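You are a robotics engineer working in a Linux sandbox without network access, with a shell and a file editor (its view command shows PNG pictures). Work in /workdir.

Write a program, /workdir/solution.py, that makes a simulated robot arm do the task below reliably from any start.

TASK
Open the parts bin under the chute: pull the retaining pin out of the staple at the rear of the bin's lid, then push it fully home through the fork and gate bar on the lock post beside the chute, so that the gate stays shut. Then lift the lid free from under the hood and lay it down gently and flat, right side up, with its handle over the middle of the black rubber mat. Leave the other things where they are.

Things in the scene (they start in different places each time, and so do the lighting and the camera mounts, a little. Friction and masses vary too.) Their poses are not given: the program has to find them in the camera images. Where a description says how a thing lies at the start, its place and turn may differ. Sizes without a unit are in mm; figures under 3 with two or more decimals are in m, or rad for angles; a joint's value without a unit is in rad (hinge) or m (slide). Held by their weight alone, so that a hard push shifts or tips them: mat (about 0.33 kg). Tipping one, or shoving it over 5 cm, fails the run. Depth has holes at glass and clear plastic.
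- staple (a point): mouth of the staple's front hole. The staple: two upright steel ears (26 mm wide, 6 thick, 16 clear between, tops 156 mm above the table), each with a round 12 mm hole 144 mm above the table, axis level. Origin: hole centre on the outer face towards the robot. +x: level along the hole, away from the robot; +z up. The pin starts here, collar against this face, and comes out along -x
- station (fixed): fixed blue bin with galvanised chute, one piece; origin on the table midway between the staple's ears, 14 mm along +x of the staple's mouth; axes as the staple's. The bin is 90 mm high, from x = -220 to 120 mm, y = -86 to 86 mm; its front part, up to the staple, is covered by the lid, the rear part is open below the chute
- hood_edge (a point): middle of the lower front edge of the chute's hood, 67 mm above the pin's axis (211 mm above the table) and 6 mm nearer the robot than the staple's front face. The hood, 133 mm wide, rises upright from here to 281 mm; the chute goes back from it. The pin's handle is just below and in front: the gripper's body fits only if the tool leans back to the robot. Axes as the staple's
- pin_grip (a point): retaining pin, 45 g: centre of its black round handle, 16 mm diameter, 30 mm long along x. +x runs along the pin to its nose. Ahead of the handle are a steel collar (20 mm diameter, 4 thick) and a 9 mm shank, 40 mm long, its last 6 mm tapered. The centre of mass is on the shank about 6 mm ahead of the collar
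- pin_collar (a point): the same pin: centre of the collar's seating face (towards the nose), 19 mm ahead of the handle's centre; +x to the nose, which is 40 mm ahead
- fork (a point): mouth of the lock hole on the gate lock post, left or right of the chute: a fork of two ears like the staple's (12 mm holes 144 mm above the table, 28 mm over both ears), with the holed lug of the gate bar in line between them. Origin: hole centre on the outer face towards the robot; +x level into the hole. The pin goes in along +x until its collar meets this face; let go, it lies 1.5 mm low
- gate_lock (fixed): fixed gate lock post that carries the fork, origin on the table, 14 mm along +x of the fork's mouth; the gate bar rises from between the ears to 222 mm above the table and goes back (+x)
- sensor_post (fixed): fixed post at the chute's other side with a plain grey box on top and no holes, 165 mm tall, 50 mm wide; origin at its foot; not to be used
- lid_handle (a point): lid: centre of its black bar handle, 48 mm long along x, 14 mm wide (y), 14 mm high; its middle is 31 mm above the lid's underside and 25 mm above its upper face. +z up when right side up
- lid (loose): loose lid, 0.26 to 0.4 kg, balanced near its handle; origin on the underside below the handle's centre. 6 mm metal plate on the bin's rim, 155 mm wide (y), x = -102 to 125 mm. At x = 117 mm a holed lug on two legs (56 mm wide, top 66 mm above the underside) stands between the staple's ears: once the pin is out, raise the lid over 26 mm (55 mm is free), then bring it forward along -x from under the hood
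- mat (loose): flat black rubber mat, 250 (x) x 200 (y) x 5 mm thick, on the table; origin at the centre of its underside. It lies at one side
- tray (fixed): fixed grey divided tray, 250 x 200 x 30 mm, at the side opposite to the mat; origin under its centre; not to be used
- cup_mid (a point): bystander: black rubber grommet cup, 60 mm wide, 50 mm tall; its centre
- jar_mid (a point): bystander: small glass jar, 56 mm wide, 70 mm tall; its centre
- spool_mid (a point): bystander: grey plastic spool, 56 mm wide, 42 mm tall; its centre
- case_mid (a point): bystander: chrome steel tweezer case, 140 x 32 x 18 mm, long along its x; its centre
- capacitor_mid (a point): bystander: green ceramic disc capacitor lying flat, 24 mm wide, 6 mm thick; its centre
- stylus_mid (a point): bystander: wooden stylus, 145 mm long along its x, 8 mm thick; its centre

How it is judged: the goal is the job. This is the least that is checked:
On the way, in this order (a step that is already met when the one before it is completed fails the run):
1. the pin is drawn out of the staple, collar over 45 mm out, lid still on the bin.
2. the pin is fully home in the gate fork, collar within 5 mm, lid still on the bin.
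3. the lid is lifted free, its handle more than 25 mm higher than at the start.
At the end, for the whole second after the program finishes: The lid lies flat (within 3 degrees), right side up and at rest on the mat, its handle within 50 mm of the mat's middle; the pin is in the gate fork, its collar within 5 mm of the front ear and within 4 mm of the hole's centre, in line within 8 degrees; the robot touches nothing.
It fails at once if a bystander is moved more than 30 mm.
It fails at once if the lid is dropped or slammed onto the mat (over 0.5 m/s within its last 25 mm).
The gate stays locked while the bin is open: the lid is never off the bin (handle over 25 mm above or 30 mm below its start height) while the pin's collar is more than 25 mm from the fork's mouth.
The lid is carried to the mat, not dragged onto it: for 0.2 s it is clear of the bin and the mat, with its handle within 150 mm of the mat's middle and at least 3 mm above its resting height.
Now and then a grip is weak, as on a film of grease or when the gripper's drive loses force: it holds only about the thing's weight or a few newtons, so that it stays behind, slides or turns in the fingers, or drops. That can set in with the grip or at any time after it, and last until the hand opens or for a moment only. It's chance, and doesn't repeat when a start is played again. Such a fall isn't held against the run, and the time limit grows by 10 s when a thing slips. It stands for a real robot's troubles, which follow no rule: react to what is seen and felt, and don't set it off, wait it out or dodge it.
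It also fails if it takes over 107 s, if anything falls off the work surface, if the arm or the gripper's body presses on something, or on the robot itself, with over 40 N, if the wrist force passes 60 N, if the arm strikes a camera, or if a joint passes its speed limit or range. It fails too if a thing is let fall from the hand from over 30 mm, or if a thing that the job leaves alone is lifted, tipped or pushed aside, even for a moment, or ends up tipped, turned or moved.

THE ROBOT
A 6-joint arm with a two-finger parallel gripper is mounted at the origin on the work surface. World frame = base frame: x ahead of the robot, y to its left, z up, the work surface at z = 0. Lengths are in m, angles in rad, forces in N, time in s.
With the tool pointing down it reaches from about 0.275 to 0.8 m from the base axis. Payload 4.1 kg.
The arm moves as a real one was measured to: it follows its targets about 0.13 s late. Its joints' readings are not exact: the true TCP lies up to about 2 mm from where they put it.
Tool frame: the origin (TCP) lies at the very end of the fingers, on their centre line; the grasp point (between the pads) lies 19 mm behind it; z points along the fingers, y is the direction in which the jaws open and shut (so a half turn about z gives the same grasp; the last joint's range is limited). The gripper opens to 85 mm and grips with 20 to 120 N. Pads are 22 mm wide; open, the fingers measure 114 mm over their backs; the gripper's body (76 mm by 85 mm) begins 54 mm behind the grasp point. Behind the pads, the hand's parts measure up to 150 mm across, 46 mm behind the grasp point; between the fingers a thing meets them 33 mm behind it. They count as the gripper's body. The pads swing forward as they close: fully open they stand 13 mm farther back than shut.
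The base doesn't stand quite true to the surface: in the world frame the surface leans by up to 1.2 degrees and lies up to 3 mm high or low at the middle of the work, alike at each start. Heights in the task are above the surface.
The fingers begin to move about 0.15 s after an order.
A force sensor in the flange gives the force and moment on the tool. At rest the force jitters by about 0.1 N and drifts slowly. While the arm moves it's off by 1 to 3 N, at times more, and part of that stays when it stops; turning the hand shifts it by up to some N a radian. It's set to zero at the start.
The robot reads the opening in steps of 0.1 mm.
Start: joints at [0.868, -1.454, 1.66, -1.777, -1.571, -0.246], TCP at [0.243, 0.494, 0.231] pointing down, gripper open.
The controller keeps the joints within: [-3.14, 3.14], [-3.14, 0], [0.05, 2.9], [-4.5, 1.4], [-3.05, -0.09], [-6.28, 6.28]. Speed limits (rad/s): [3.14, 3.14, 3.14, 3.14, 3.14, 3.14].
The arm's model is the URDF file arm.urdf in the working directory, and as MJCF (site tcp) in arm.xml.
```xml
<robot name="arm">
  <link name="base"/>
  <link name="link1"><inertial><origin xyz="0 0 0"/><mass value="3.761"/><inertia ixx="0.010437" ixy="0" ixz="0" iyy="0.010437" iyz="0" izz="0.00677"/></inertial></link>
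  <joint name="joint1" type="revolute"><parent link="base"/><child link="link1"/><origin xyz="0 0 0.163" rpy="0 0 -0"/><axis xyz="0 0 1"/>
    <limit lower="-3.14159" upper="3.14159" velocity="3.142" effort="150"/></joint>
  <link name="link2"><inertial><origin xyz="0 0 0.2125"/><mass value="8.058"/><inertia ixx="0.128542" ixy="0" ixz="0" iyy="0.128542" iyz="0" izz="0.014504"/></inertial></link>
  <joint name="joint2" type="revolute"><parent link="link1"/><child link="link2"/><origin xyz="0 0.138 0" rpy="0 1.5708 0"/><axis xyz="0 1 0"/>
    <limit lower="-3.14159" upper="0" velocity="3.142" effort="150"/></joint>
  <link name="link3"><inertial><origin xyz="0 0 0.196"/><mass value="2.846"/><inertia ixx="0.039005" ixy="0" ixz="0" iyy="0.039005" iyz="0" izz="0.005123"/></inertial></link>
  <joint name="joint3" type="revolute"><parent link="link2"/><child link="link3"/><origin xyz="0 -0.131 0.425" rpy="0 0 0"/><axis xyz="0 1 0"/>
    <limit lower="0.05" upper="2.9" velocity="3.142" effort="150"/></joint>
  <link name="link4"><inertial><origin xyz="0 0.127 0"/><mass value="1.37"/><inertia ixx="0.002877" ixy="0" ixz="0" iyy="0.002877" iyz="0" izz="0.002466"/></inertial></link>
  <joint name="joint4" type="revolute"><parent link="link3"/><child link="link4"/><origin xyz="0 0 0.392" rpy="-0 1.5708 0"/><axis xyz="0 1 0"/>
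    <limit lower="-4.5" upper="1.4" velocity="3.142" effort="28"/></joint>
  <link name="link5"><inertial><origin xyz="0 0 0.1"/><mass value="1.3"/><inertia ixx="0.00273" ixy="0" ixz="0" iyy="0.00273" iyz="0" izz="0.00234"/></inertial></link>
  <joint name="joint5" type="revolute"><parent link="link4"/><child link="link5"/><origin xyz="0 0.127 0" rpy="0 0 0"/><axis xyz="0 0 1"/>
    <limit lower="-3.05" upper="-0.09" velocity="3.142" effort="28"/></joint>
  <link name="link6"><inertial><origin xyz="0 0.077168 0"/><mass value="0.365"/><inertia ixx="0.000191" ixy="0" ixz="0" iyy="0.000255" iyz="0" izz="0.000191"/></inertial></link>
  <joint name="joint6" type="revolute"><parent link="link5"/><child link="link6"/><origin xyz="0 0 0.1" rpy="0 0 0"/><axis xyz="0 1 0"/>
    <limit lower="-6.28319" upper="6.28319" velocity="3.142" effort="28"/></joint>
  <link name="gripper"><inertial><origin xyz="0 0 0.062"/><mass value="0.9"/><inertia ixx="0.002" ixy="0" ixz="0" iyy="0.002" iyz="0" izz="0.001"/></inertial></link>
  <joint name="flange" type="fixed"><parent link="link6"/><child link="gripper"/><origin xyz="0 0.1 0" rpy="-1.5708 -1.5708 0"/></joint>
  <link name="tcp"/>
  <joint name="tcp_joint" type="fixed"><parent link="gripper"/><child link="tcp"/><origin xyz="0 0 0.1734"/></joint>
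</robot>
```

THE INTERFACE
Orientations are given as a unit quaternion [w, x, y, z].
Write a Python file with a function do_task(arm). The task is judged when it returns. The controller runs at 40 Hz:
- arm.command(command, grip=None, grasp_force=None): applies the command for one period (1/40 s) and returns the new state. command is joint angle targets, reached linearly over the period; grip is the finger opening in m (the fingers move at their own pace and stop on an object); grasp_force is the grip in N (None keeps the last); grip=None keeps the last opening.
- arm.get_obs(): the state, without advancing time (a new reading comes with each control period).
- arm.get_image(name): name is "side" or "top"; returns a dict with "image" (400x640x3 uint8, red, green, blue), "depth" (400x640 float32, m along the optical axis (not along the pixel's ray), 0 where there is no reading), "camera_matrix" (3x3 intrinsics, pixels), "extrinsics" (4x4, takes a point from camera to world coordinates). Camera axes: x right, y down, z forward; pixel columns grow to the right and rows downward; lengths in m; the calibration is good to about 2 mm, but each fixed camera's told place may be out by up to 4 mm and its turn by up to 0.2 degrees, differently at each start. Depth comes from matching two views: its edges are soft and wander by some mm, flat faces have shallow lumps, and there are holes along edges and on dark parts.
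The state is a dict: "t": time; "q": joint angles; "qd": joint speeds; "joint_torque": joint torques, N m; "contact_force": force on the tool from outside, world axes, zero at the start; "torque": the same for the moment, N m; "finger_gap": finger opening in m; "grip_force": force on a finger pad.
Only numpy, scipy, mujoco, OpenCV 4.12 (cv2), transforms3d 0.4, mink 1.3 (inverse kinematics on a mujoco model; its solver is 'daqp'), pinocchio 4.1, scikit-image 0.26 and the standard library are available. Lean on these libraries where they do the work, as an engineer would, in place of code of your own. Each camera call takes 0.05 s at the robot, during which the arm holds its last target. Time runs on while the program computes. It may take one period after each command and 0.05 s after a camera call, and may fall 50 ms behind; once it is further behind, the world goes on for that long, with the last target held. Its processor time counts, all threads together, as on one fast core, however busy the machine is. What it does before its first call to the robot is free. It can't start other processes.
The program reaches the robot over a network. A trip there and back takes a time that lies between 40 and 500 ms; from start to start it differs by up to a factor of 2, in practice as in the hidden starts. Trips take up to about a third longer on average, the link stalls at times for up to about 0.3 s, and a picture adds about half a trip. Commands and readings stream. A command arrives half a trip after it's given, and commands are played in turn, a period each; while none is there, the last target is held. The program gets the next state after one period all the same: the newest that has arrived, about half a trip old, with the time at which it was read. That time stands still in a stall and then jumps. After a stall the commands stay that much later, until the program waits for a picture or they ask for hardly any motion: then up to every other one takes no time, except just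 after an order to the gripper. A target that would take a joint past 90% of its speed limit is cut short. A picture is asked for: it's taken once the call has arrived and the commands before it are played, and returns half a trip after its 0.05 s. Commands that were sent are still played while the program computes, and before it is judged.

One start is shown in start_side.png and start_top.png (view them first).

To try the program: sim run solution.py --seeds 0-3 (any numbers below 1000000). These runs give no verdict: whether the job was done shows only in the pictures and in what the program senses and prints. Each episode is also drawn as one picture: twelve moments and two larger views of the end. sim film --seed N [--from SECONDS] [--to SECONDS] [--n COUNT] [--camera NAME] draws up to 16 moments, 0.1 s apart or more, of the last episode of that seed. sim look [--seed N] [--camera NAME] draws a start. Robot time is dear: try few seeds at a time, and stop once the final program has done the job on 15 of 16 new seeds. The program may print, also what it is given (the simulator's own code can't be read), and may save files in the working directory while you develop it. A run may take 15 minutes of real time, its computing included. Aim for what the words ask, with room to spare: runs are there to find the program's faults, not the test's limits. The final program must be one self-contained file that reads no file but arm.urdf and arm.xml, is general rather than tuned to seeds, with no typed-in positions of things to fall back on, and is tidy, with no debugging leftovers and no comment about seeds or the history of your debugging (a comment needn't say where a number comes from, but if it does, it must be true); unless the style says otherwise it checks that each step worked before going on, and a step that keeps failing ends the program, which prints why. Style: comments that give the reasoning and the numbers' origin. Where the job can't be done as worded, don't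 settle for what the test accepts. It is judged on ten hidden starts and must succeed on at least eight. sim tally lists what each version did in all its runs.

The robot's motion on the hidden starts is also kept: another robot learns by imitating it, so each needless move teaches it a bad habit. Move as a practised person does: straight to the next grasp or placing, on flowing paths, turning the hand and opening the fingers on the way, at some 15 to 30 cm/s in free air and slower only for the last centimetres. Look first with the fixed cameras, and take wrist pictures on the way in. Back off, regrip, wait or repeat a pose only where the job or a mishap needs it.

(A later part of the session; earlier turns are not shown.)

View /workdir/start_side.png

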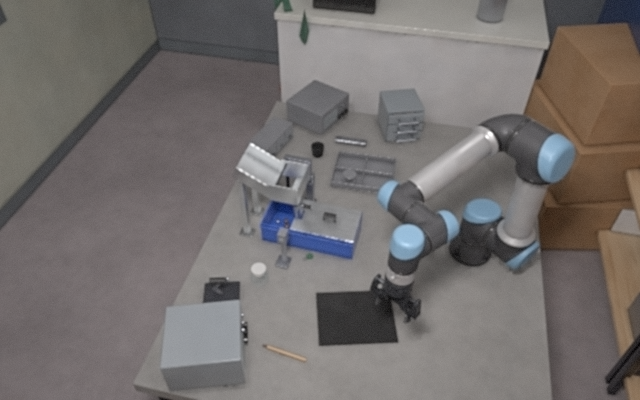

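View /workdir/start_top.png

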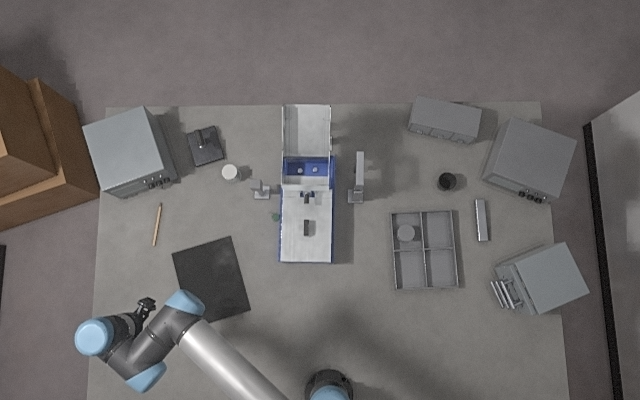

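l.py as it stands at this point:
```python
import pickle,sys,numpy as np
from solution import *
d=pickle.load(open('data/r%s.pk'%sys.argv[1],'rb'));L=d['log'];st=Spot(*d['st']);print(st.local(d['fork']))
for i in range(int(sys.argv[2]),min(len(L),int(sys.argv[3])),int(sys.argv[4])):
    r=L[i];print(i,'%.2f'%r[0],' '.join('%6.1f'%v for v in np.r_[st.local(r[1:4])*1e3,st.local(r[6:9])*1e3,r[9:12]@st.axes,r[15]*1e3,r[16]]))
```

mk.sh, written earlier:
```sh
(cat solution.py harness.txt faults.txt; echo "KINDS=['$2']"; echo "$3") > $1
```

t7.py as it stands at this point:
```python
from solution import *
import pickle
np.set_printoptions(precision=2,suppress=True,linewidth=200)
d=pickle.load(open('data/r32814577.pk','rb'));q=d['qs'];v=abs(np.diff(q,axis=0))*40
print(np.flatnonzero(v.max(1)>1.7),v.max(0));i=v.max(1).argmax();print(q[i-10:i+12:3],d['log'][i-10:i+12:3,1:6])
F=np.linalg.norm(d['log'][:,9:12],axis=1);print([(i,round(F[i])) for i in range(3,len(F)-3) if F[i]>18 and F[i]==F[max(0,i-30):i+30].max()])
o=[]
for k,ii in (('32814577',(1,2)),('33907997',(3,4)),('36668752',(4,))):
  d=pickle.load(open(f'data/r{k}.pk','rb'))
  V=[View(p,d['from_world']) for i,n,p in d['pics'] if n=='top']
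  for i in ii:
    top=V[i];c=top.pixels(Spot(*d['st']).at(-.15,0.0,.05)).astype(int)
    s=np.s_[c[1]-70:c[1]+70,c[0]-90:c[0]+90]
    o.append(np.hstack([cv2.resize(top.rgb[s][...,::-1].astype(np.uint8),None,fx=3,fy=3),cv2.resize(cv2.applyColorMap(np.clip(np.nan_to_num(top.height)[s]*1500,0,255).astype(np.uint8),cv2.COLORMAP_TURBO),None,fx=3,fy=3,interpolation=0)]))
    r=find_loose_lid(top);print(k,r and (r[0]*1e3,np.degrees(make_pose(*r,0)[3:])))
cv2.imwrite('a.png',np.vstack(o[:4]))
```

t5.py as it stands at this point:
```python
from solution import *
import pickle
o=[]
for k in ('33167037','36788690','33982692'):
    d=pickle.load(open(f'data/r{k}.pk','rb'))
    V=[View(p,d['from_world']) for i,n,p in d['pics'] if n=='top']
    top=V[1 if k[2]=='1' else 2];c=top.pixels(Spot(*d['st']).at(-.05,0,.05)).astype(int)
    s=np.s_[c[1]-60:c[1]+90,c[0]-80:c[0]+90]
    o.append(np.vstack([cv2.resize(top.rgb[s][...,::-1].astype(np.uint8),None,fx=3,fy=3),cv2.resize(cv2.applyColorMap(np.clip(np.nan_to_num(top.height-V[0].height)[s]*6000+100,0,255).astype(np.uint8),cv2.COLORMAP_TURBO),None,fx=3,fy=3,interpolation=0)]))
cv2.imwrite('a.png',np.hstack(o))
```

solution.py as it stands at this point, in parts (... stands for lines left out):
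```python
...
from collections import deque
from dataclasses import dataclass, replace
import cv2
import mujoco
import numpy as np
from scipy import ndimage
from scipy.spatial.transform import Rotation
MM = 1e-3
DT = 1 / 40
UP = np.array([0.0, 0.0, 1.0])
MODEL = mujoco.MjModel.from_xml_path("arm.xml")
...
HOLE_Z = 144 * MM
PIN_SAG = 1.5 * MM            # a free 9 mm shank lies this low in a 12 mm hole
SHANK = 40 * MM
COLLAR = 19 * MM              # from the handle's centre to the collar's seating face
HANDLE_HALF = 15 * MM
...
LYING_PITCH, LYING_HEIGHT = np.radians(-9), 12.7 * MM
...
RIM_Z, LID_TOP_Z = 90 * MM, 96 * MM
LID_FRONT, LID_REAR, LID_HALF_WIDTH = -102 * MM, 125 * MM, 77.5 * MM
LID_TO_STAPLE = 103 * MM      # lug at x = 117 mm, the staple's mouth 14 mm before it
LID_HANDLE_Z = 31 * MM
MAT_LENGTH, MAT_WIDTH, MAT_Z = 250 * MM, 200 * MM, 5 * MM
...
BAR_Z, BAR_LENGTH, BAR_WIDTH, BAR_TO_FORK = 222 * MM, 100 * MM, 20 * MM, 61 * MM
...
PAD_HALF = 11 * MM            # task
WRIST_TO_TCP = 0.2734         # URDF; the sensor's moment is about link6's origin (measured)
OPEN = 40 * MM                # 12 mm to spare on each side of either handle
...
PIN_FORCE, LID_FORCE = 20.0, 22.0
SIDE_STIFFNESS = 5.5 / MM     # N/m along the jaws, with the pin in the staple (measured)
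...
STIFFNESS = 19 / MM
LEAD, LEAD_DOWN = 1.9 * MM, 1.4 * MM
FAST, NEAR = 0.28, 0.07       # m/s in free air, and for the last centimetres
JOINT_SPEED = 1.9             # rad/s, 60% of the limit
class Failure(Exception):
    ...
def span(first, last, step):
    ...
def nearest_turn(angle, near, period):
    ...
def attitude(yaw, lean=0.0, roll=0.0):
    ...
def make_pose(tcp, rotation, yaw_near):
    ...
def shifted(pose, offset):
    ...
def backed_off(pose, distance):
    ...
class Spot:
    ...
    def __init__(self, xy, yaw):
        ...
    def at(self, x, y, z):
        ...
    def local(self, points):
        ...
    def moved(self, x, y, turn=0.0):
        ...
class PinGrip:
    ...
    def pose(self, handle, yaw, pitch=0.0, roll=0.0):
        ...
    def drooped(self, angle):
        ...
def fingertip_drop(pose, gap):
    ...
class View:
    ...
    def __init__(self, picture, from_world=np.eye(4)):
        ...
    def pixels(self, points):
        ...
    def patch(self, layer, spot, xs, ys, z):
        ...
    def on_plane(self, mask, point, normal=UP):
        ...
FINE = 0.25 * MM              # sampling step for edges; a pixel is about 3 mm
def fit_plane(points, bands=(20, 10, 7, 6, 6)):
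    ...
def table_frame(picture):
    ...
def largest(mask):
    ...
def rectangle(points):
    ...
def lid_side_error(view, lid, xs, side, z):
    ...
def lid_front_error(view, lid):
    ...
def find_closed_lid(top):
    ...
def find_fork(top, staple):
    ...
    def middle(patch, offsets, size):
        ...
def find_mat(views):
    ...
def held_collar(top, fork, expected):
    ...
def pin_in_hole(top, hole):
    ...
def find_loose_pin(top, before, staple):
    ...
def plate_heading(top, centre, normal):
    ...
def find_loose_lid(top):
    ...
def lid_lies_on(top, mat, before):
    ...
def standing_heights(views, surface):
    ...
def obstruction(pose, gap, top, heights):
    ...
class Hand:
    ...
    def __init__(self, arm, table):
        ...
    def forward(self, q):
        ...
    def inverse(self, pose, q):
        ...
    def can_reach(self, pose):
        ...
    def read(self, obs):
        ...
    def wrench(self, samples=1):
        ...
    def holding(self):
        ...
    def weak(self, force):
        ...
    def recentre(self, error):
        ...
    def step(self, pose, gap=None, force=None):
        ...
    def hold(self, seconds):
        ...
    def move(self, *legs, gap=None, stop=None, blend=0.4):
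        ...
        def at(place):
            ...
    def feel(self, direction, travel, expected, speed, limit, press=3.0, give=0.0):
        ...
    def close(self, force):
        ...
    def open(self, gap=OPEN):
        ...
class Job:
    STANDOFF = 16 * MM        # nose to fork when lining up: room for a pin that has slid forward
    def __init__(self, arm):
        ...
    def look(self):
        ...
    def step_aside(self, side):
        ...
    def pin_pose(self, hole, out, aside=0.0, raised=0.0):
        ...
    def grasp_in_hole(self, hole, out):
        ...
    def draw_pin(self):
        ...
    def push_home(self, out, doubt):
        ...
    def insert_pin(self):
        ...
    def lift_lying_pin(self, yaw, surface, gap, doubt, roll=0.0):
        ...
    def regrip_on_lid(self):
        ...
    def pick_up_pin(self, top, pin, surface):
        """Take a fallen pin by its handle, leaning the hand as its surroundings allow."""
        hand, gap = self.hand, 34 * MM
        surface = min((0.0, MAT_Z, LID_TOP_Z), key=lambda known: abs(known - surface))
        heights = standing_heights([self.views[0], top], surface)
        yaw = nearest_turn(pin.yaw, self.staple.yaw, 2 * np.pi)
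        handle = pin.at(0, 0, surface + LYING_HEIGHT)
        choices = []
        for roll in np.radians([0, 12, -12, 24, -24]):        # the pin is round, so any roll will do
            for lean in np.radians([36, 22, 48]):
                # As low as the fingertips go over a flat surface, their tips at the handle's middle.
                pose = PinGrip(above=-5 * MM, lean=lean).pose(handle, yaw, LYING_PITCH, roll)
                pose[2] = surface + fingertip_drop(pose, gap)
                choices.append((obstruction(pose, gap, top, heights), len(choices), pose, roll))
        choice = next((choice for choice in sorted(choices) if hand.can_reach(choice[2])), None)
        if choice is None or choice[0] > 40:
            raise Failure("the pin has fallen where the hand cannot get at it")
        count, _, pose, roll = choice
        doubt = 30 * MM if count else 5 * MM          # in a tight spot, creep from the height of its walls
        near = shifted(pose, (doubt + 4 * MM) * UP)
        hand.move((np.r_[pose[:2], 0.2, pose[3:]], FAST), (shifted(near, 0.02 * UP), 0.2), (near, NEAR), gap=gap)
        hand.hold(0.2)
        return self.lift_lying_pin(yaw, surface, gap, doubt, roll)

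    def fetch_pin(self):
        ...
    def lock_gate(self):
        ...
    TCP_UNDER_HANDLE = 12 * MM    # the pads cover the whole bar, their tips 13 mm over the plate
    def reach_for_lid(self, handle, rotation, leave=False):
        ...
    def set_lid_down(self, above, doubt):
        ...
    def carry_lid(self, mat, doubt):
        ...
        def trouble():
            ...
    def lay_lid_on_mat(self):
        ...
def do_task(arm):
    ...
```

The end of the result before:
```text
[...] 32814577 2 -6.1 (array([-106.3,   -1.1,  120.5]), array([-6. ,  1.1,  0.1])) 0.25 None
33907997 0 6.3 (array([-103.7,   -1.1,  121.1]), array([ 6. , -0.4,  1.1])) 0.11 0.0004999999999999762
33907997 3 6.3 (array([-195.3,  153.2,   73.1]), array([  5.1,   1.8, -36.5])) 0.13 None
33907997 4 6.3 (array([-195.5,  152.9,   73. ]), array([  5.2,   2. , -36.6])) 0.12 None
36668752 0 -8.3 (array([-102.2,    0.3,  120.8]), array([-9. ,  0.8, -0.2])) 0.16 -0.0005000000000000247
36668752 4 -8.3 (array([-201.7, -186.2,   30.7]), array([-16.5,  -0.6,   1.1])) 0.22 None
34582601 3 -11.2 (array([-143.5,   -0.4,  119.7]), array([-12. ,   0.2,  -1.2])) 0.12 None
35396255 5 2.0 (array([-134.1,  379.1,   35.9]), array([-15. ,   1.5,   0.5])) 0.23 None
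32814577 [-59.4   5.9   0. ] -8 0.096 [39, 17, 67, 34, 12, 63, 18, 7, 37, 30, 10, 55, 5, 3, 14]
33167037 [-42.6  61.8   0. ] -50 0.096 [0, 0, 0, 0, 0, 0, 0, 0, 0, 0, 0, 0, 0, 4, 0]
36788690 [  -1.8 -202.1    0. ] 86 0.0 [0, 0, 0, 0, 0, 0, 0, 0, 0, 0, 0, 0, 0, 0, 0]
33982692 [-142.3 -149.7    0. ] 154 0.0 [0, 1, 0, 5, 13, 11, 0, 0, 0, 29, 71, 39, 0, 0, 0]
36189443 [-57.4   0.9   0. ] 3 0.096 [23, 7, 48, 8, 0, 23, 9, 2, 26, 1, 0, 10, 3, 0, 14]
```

```bash
cd /workdir; cat > e4.py <<'E'
exec(open('ed.py').read())
between("        choices = []\n","        doubt = 30 * MM",'''        choices = []
        # The pin is round, so the hand may roll about it, but the more it does the less pad it gets.
        for roll, cost in zip(np.radians([0, 12, -12, 24, -24]), (0, 8, 8, 16, 16)):
            for lean in np.radians([36, 22, 48]):
                pose = PinGrip(above=-5 * MM, lean=lean).pose(handle, yaw, LYING_PITCH, roll)
                pose[2] = surface + fingertip_drop(pose, gap)
                count = obstruction(pose, gap, top, heights)
                if count < 40:                        # up to that, it may be just the blur of the depth
                    choices.append((count + cost, count, pose, roll))
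        choices.sort(key=lambda choice: choice[0])
        choice = next((choice for choice in choices if hand.can_reach(choice[2])), None)
        if choice is None:
            raise Failure("the pin has fallen where the hand cannot get at it")
        _, count, pose, roll = choice
''')
open('solution.py','w').write(s)
E
python3 e4.py; sed -i "s/'stay2':/'stay0':pin and p[0]<-0.0198,'stay2':/" faults.txt
sh mk.sh f1.py stay; sh mk.sh f2.py stay0; sh mk.sh f3.py L1; sh mk.sh f4.py infork
sim run f1.py --seeds 7 >o1 & sim run f2.py --seeds 11 >o2 & sim run f3.py --seeds 9 >o3 & sim run f4.py --seeds 12 >o4; wait; cat o1 o2 o3 o4
```

```text
seed 7: stopped at 107.01 s: out of time (107.01 s, 2.67 s of it while the program computed)
  peaks (forces smoothed over 0.04 s; joint_speed as a share of its limit): {'wrist_N': 11.31, 'joint_speed': 0.48}
  printed:
      [0.0-0.0 #0] recentre[1.4, 0.4, 0.0] -> None
      [0.0-0.0 #0] pin_in_hole -> -0.3
      [4.6-4.6 #146] recentre[0.2, 1.6, 0.0] -> None
      [0.0-4.8 #0] grasp_in_hole -> True
    INJECT stay 5.1
      [4.8-6.3 #154] draw_pin -> False
      [7.9-7.9 #280] pin_in_hole -> None
      [7.9-7.9 #280] pin_in_hole -> None
      [7.9-7.9 #280] find_loose_pin -> (([552.8, 86.5], -6.1), 96.5)
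    the pin has fallen - picking it up
      [10.8-24.5 #360] feel(43.0,) -> (33.6, '.')
      [24.5-24.5 #906] recentre[0.0, 0.0, 0.4] -> None
      [10.8-24.9 #360] lift_lying_pin -> False
      [26.7-26.7 #994] pin_in_hole -> None
      [26.7-26.7 #994] pin_in_hole -> None
      [26.7-26.7 #994] find_loose_pin -> (([549.6, 86.4], -6.1), 97.2)
    the pin has fallen - picking it up
      [29.6-43.2 #1073] feel(43.0,) -> (34.0, '.')
      [43.2-43.2 #1615] recentre[0.0, 0.0, 0.0] -> None
      [29.6-43.4 #1073] lift_lying_pin -> False
      [45.4-45.4 #1703] pin_in_hole -> None
      [45.4-45.4 #1703] pin_in_hole -> None
      [45.4-45.4 #1703] find_loose_pin -> (([553.0, 80.3], 1.5), 96.4)
    the pin has fallen - picking it up
      [48.5-62.5 #1782] feel(43.0,) -> (34.5, '.')
      [62.5-62.5 #2343] recentre[-0.0, -0.0, -0.5] -> None
      [48.5-62.8 #1782] lift_lying_pin -> False
      [64.7-64.7 #2429] pin_in_hole -> None
      [64.7-64.7 #2429] pin_in_hole -> None
      [64.7-64.7 #2429] find_loose_pin -> (([552.9, 83.4], -6.1), 96.8)
    the pin has fallen - picking it up
      [67.6-81.1 #2509] feel(43.0,) -> (33.6, '.')
      [81.1-81.1 #3049] recentre[0.0, 0.0, 0.4] -> None
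      [67.6-81.5 #2509] lift_lying_pin -> False
      [83.3-83.3 #3137] pin_in_hole -> None
      [83.3-83.3 #3137] pin_in_hole -> None
      [83.3-83.3 #3137] find_loose_pin -> (([553.1, 77.3], -28.8), 96.2)
    the pin has fallen - picking it up
      [86.2-100.0 #3217] feel(43.0,) -> (34.1, '.')
      [100.0-100.0 #3766] recentre[-0.0, -0.0, -0.1] -> None
      [86.2-100.4 #3217] lift_lying_pin -> False
      [102.2-102.2 #3854] pin_in_hole -> None
      [102.2-102.2 #3854] pin_in_hole -> None
      [102.2-102.2 #3854] find_loose_pin -> (([549.9, 77.1], -28.8), 96.8)
    the pin has fallen - picking it up
    32814577 weak samples 105 (np.float64(4.475), np.float64(100.3667))
seed 7 drawn, picture: /workdir/pics/film_22_7.png
1 run
seed 11: ran (26.94 s, 0.07 s of it while the program computed)
  peaks (forces smoothed over 0.04 s; joint_speed as a share of its limit): {'wrist_N': 25.22, 'joint_speed': 0.54}
  printed:
      [0.0-0.0 #0] recentre[3.8, 0.6, 0.0] -> None
      [0.0-0.0 #0] pin_in_hole -> -0.3
      [0.0-4.4 #0] grasp_in_hole -> True
    INJECT stay0 4.4333
      [4.4-5.5 #149] draw_pin -> False
      [7.0-7.0 #256] pin_in_hole -> None
      [7.0-7.0 #256] pin_in_hole -> 1.7
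    the pin is in the staple, 2 mm out
      [7.0-9.9 #256] grasp_in_hole -> True
      [9.9-11.8 #355] draw_pin -> True
      [11.9-11.9 #435] held_collar -> -55.7
      [11.9-16.7 #435] feel(70.0,) -> (55.5, '.')
      [11.9-17.0 #435] push_home -> (np.True_, 147.7)
      [17.4-19.2 #642] reach_for_lid -> None
      [19.2-19.2 #715] pin_in_hole -> 0.2
    the pin is home in the gate fork
      [19.2-19.2 #715] find_mat -> ([418.4, 297.5], 9.7)
      [23.0-24.0 #853] feel(23.5,) -> (2.9, '.')
      [19.2-24.4 #715] carry_lid -> True
      [25.2-25.2 #942] lid_lies_on -> True
    the lid lies on the mat
    33808452 weak samples 1 (np.float64(24.4), np.float64(24.4))
seed 11 drawn, picture: /workdir/pics/film_25_11.png
1 run
seed 9: ran (40.62 s, 0.32 s of it while the program computed)
  peaks (forces smoothed over 0.04 s; joint_speed as a share of its limit): {'wrist_N': 26.35, 'joint_speed': 0.42}
  printed:
      [0.0-0.0 #0] recentre[-1.2, 1.5, 0.0] -> None
      [0.0-0.0 #0] pin_in_hole -> 0.5
      [0.0-4.5 #0] grasp_in_hole -> True
      [4.5-6.4 #152] draw_pin -> True
      [6.5-6.5 #232] held_collar -> -55.5
      [6.5-11.8 #232] feel(70.0,) -> (56.7, '.')
      [6.5-12.1 #232] push_home -> (np.True_, 148.0)
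      [12.5-14.3 #457] reach_for_lid -> None
      [14.3-14.3 #530] pin_in_hole -> 0.7
    the pin is home in the gate fork
      [14.3-14.3 #530] find_mat -> ([408.7, 300.6], -8.8)
    INJECT L1 16.3083
      [14.3-17.4 #530] carry_lid -> False
    the lid is not on the mat - looking for it
      [20.7-20.7 #773] find_loose_lid -> ([426.5, 135.0, 73.5], '.')
      [20.7-24.1 #773] reach_for_lid -> None
      [24.1-25.9 #888] carry_lid -> False
    the lid is not on the mat - looking for it
      [28.5-28.5 #1062] find_loose_lid -> ([423.6, 135.4, 71.8], '.')
      [28.5-31.8 #1062] reach_for_lid -> None
      [35.1-37.6 #1306] feel(28.0,) -> (6.6, '.')
      [31.8-38.1 #1177] carry_lid -> True
      [38.8-38.8 #1457] lid_lies_on -> True
    the lid lies on the mat
    33907997 weak samples 3 (np.float64(4.4167), np.float64(38.025))
seed 9 drawn, picture: /workdir/pics/film_23_9.png
1 run
seed 12: ran (26.9 s, 0.08 s of it while the program computed)
  peaks (forces smoothed over 0.04 s; joint_speed as a share of its limit): {'wrist_N': 27.55, 'joint_speed': 0.48}
  printed:
      [0.0-0.0 #0] recentre[-1.4, 2.8, 0.0] -> None
      [0.0-0.0 #0] pin_in_hole -> -0.0
      [4.6-4.6 #152] recentre[-0.2, -1.7, -0.0] -> None
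      [0.0-4.8 #0] grasp_in_hole -> True
      [4.8-6.7 #160] draw_pin -> True
      [6.8-6.8 #241] held_collar -> -55.5
    INJECT infork 10.6833
      [6.8-14.2 #241] feel(70.0,) -> (62.4, '.')
      [15.1-15.8 #555] feel(7.0,) -> (0.9, '.')
      [6.8-16.0 #241] push_home -> (True, 134.3)
      [16.5-18.3 #609] reach_for_lid -> None
      [18.3-18.3 #682] pin_in_hole -> 2.0
    the pin is home in the gate fork
      [18.3-18.3 #682] find_mat -> ([373.8, 384.9], 15.1)
      [22.5-23.7 #832] feel(23.5,) -> (2.9, '.')
      [18.3-24.2 #682] carry_lid -> True
      [25.0-25.0 #931] lid_lies_on -> True
    the lid lies on the mat
    35052960 weak samples 3 (np.float64(11.125), np.float64(16.4583))
seed 12 drawn, picture: /workdir/pics/film_24_12.png
1 run
```

```bash
cd /workdir; python3 l.py 32814577 880 935 2;python3 l.py 32814577 1605 1640 2;python3 l.py 32814577 2335 2365 2; python3 l.py 33907997 875 970 4; python3 l.py 35052960 390 610 6; cat > t5.py <<'E'
from solution import *
import pickle
o=[]
d=pickle.load(open(f'data/r32814577.pk','rb'));st=Spot(*d['st'])
V=[View(p,d['from_world']) for i,n,p in d['pics'] if n=='top']
for v in V[1:]: o.append(v.patch(v.rgb,st,np.arange(.02,-.14,-.0004),np.arange(.05,-.05,-.0004),.109)[...,::-1].clip(0,255).astype(np.uint8))
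cv2.imwrite('a.png',np.hstack(o))
E
python3 t5.py
```

View /workdir/a.png

```text
[-0.00223797  0.1526851   0.        ]
880 23.88  -60.2    2.8   96.5  -60.2    2.8   97.6   -0.1   -1.7    0.2   34.0    0.0
882 23.93  -60.2    2.8   96.4  -60.2    2.8   97.5   -0.4   -2.2    0.0   34.0    0.0
884 23.97  -60.2    2.8   96.3  -60.2    2.8   97.4   -0.3   -1.7    0.2   34.0    0.0
886 24.02  -60.2    2.8   96.2  -60.2    2.8   97.3   -0.7   -2.1    0.4   34.0    0.0
888 24.07  -60.2    2.8   96.0  -60.2    2.8   97.1   -0.7   -2.0   -0.1   34.0    0.0
890 24.11  -60.2    2.8   95.9  -60.2    2.8   97.1   -0.4   -1.8    0.5   34.0    0.0
892 24.18  -60.2    2.8   95.8  -60.2    2.8   96.9   -0.4   -2.0    1.1   34.0    0.4
894 24.23  -60.2    2.8   95.7  -60.2    2.8   96.8   -0.8   -1.9    1.9   34.0    0.8
896 24.27  -60.2    2.8   95.6  -60.1    2.8   96.8   -1.3   -2.0    2.8   34.0    1.3
898 24.32  -60.2    2.8   95.5  -60.1    2.8   96.7   -2.1   -2.1    4.0   34.0    1.9
900 24.36  -60.2    2.8   95.4  -60.1    2.8   96.7   -2.0   -2.2    4.9   34.0    2.2
902 24.42  -60.2    2.8   95.4  -60.1    2.8   96.6   -2.4   -1.9    5.8   34.0    2.7
904 24.47  -60.2    2.8   96.3  -60.0    2.8   96.6   -3.1   -2.4    6.7   34.0    3.1
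906 24.52  -60.2    2.8   96.3  -60.0    2.8   96.6   -2.9   -2.4    7.4   34.0    3.6
908 24.55  -60.2    2.8   96.9  -60.0    2.8   96.1   -3.5   -2.4    8.0   34.0    3.9
910 24.62  -60.2    2.8   98.1  -59.9    2.9   96.0   -3.5   -2.2    9.0   34.0    4.5
912 24.65  -60.2    2.8   98.9  -59.8    2.9   96.0   -3.5   -1.9    9.8   34.0    4.8
914 24.73  -60.2    2.8   99.1  -59.8    2.9   96.0   -3.9   -2.4   10.9   34.0    5.3
916 24.77  -60.2    2.8   99.1  -59.8    2.8   96.0   -4.2   -1.9   11.4   34.0    5.6
918 24.82  -60.2    2.8   99.1  -59.7    2.9   96.0   -2.6   -1.8    8.8   34.0    4.1
920 24.88  -60.2    2.8   99.1  -59.8    2.9   96.2    0.0   -2.0    3.3   34.0    1.6
922 24.93  -60.2    2.8   99.1  -59.9    2.8   96.3    0.9   -2.1    1.1   34.0    0.4
924 24.98  -60.3    2.8   99.4  -60.1    2.8   96.6   -0.3   -1.8    0.3   34.0    0.0
926 25.02  -60.5    2.8  100.4  -60.2    2.8   97.0   -0.3   -2.3    0.4   34.0    0.0
928 25.07  -61.1    2.8  102.8  -60.2    2.8   97.8   -0.7   -2.5    0.2   34.0    0.0
930 25.12  -62.0    2.8  106.9  -60.2    2.8   98.5   -0.7   -2.2    0.2   34.0    0.0
932 25.17  -63.3    2.8  112.5  -60.2    2.8   98.8   -0.7   -1.9    0.4   34.0    0.0
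934 25.21  -64.9    2.8  119.3  -60.2    2.8   99.0   -0.3   -1.9    0.2   34.0    0.0
[-0.00223797  0.1526851   0.        ]
1605 42.98  -63.4    2.3   95.3  -63.4    2.3   96.4   -1.5   -2.3    2.7   34.0    1.2
1607 43.00  -63.4    2.3   95.2  -63.3    2.3   96.3   -1.7   -2.3    3.2   34.0    1.4
1609 43.04  -63.4    2.3   95.1  -63.3    2.3   96.3   -2.4   -2.2    4.0   34.0    1.8
1611 43.13  -63.4    2.3   95.0  -63.3    2.3   96.2   -2.6   -2.7    5.6   34.0    2.6
1613 43.18  -63.4    2.3   95.9  -63.2    2.3   96.2   -2.4   -2.5    6.4   34.0    3.1
1615 43.23  -63.4    2.3   96.3  -63.2    2.3   96.1   -3.4   -2.0    7.4   34.0    3.5
1617 43.26  -63.4    2.3   96.9  -63.1    2.3   96.1   -3.1   -2.4    7.9   34.0    3.8
1619 43.31  -63.4    2.3   98.1  -63.1    2.4   96.1   -3.5   -2.5    9.2   34.0    4.2
1621 43.36  -63.4    2.3   98.9  -63.1    2.3   96.0   -3.8   -2.2    9.7   34.0    4.6
1623 43.36  -63.4    2.3   99.1  -63.0    2.4   96.0   -3.8   -2.2    9.7   34.0    4.6
1625 43.36  -63.4    2.3   99.1  -63.0    2.4   96.0   -3.8   -2.2    9.7   34.0    4.6
1627 43.36  -63.4    2.3   99.1  -63.0    2.4   96.0   -3.8   -2.2    9.7   34.0    4.6
1629 43.36  -63.4    2.3   99.1  -63.0    2.4   96.0   -3.8   -2.2    9.7   34.0    4.6
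1631 43.59  -63.4    2.3   99.1  -63.1    2.4   96.2   -0.3   -2.1    2.2   34.0    1.1
1633 43.68  -63.5    2.3   99.4  -63.2    2.4   96.4    0.1   -1.5    0.5   34.0    0.4
1635 43.73  -63.7    2.3  100.4  -63.2    2.3   96.5    0.1   -1.6    0.6   34.0    0.4
1637 43.78  -64.3    2.3  102.8  -63.3    2.3   96.5    0.3   -1.6    0.6   34.0    0.4
1639 43.83  -65.2    2.3  106.9  -63.3    2.3   96.5   -0.3   -1.5    0.4   34.0    0.3
[-0.00223797  0.1526851   0.        ]
2335 62.33  -59.5   -2.4   99.6  -59.4   -2.4  100.8   -1.3   -2.5    3.6   34.0    1.9
2337 62.38  -59.5   -2.4   99.5  -59.4   -2.4  100.7   -2.1   -2.3    4.9   34.0    2.2
2339 62.43  -59.5   -2.4   99.4  -59.3   -2.4  100.6   -2.2   -2.3    5.7   34.0    2.8
2341 62.48  -59.5   -2.4  100.3  -59.3   -2.5  100.6   -2.6   -2.7    6.2   34.0    3.1
2343 62.52  -59.5   -2.4  101.2  -59.2   -2.4  100.5   -2.4   -2.8    7.4   34.0    3.4
2345 62.56  -59.5   -2.4  101.6  -59.2   -2.4  100.9   -2.5   -2.5    7.4   34.0    3.7
2347 62.61  -59.5   -2.4  102.2  -59.2   -2.4  100.9   -3.0   -2.4    8.4   34.0    4.1
2349 62.67  -59.5   -2.4  102.3  -59.2   -2.4  100.8   -2.8   -2.2    9.4   34.0    4.5
2351 62.72  -59.5   -2.4  102.3  -59.1   -2.4  100.8   -3.0   -2.5    9.6   34.0    4.8
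2353 62.75  -59.5   -2.4  102.3  -59.1   -2.4  100.8   -3.2   -2.3    9.9   34.0    5.0
2355 62.83  -59.5   -2.4  102.3  -59.1   -2.4  100.8   -2.5   -2.6    8.1   34.0    4.1
2357 62.88  -59.5   -2.4  102.3  -59.1   -2.4  101.0   -0.6   -2.3    4.2   34.0    1.9
2359 62.92  -59.5   -2.5  102.6  -59.2   -2.4  101.2    0.1   -2.1    2.3   34.0    1.0
2361 62.98  -59.7   -2.7  103.6  -59.3   -2.4  101.5    0.2   -2.1    0.5   34.0    0.2
2363 63.03  -60.2   -3.3  106.0  -59.4   -2.4  101.8   -0.1   -2.2    0.1   34.0    0.0
[ 0.00605168 -0.14885198  0.        ]
875 23.84 -194.7  149.0   69.4 -195.9  169.1  101.7   -0.9    0.2    0.1   40.0    0.0
879 23.94 -194.6  146.0   65.6 -195.1  164.6   90.9   -1.0   -0.5    0.5   40.0    0.0
883 24.03 -194.6  144.9   64.2 -194.9  158.2   81.5   -1.7    0.1    0.3   40.0    0.0
887 24.14 -194.6  144.8   64.0 -194.8  152.8   74.4   -2.4   -0.6    0.5   40.0    0.0
891 24.24 -194.6  144.8   64.0 -194.7  148.7   69.0   -1.8   -0.3    0.3   40.0    0.0
895 24.32 -194.6  144.8   64.0 -194.7  146.3   65.9   -1.1   -0.4    1.1   40.0    0.0
899 24.43 -194.6  144.8   64.0 -194.6  145.1   64.4   -1.7   -0.4    1.0   40.0    0.0
903 24.53 -194.6  144.8   64.0 -194.6  144.9   64.1   -1.4   -0.5    1.0   36.4    0.0
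907 24.62 -194.6  144.8   64.0 -194.6  144.8   64.1   -1.7   -0.3    1.1   23.0    0.0
911 24.73 -194.6  144.8   64.0 -194.4  144.7   64.3   -1.0   -1.9    4.0   13.4   25.0
915 24.82 -194.6  144.8   64.2 -194.4  144.7   64.3   -1.2   -1.5    3.6   13.4   25.1
919 24.95 -194.6  144.8   66.6 -194.4  144.7   64.3   -1.0   -1.5    3.8   13.4   25.1
923 25.04 -194.6  144.8   73.2 -194.4  144.7   64.3   -1.1   -1.9    3.5   13.4   25.1
927 25.14 -194.6  144.8   82.8 -194.4  144.7   64.3   -0.8   -1.1    1.2   13.4   24.7
931 25.22 -194.6  144.8   92.8 -194.6  144.8   64.8   -0.7   -0.7   -1.6   13.4   23.4
935 25.34 -194.6  144.8  102.8 -194.9  144.9   68.4   -1.9    0.2   -3.1   13.4   21.7
939 25.44 -194.6  144.8  112.8 -195.0  144.9   75.1   -1.6   -0.0   -0.4   13.4   21.4
943 25.52 -194.6  144.8  122.8 -194.9  144.9   84.3   -1.4   -0.3   -2.5   13.3   21.4
947 25.63 -194.6  144.8  132.8 -194.9  144.8   94.1   -0.8    0.0   -0.3   13.1   21.4
951 25.74 -194.9  144.9  142.6 -194.8  144.7  102.5   -1.7   -1.2   -0.4    4.0    0.0
955 25.84 -196.0  146.4  147.9 -194.7  144.7  113.7   -2.3   -0.8   -1.7    0.0    0.0
959 25.94 -196.2  146.8  148.7 -194.7  144.7  123.5   -1.5   -1.3   -1.1    0.0    0.0
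963 26.04 -196.2  146.8  149.4 -194.7  144.7  133.4   -1.5   -1.3   -0.1    0.0    0.0
967 26.14 -196.2  147.0  154.4 -195.1  145.1  142.3   -1.1   -2.4   -0.3    0.0    0.0
[-0.01074148  0.15427587  0.        ]
390 11.05  -32.3  154.3  137.5  -42.8  154.4  137.4   -0.0    2.0   -1.0   14.9   19.3
396 11.21  -31.7  154.3  137.5  -38.0  154.4  137.5    0.2    0.4   -0.7   27.0    0.0
402 11.36  -31.5  154.3  137.5  -34.1  154.3  137.5   -0.6    1.2   -0.5   30.0    0.0
408 11.51  -31.1  154.3  137.5  -32.3  154.3  137.5   -0.1    0.7   -0.1   28.6    0.0
414 11.65  -30.4  154.3  137.5  -31.7  154.3  137.5   -0.5    1.1    0.5   14.1   20.0
420 11.81  -29.9  154.3  137.5  -31.4  154.3  137.6   -0.5    1.2    0.9   14.1   20.0
426 11.96  -29.5  154.3  137.5  -30.9  154.3  137.6   -1.1    1.3    0.9   14.1   20.0
432 12.11  -29.0  154.3  137.5  -30.4  154.3  137.6   -1.4    0.9    1.2   14.1   20.0
438 12.25  -28.3  154.3  137.5  -29.8  154.3  137.7   -1.7    0.4    1.1   14.1   20.1
444 12.40  -27.8  154.3  137.5  -29.3  154.3  137.7   -2.0    0.8    1.7   14.1   20.1
450 12.56  -27.3  154.3  137.5  -28.7  154.3  137.8   -2.6    0.8    2.4   14.1   20.2
456 12.71  -26.8  154.3  137.6  -28.2  154.3  137.8   -3.0    0.6    2.6   14.1   20.3
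462 12.86  -26.2  154.3  137.6  -27.7  154.3  137.9   -2.8    0.3    2.9   14.1   20.3
468 13.01  -25.8  154.3  137.7  -27.1  154.3  137.9   -2.7    0.5    3.0   14.1   20.3
474 13.16  -25.2  154.3  137.7  -26.6  154.3  138.0   -3.1    0.3    3.2   14.1   20.3
480 13.28  -24.7  154.3  137.7  -26.3  154.3  138.0   -2.9    0.4    3.4   14.1   20.3
486 13.46  -24.3  154.3  137.8  -25.7  154.3  138.1   -2.9    0.4    3.0   14.1   20.3
492 13.60  -23.7  154.3  137.9  -25.1  154.3  138.2   -3.1    0.4    3.2   14.1   20.3
498 13.76  -23.2  154.3  137.9  -24.6  154.3  138.2   -3.0    0.2    3.8   14.1   20.3
504 13.89  -22.7  154.3  138.0  -24.2  154.3  138.3   -3.2    0.1    4.4   14.1   20.3
510 14.05  -22.2  154.3  138.0  -23.6  154.3  138.3   -5.8   -0.4    5.4   14.1   20.5
516 14.19  -22.8  154.3  138.1  -23.3  154.4  138.3  -12.5   -1.7    7.4   14.1   20.9
522 14.34  -22.8  154.3  138.1  -23.1  154.4  138.2  -19.9   -2.7    9.9   14.1   21.3
528 14.50  -22.8  154.3  138.1  -22.9  154.5  138.2  -24.8   -4.0   11.3   14.1   21.6
534 14.65  -24.9  154.3  138.1  -23.1  154.5  138.3  -16.6   -2.1    8.2   14.1   21.1
540 14.80  -25.3  154.3  138.1  -23.2  154.5  138.3  -16.1   -1.9    8.1   14.1   21.1
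546 14.95  -25.3  154.3  138.1  -23.5  154.4  138.4   -2.9   -0.2    3.4   14.1   20.3
552 15.11  -25.3  154.3  138.1  -24.7  154.3  138.5    0.7    0.6    1.9   14.1   20.2
558 15.24  -25.3  155.0  138.1  -25.1  154.3  138.5    0.5    0.7    1.6   14.1   20.2
564 15.41  -25.3  156.2  138.1  -25.1  154.3  138.5    0.7    0.5    1.3   14.1   20.2
570 15.56  -25.3  157.4  138.1  -25.1  154.3  138.4    0.3   -0.6    1.9   14.1   20.2
576 15.71  -25.3  158.6  138.1  -25.1  154.8  138.5   -1.0   -2.8    3.0   14.1   20.6
582 15.86  -25.3  155.4  138.1  -25.0  155.8  138.5   -3.1   -6.5    4.1   14.1   21.3
588 16.01  -25.3  154.3  138.1  -24.9  156.5  138.6   -4.8  -10.1    5.7   14.1   22.1
594 16.15  -25.3  154.3  138.1  -24.8  156.9  138.7   -3.1   -8.7    5.8   14.1   22.2
600 16.31  -25.3  154.3  138.1  -24.9  155.1  138.7    0.8   -0.2    2.3   14.1   20.3
606 16.46  -25.3  154.3  138.1  -25.1  154.4  138.5   -0.2    1.0    1.4   14.6   12.1
```

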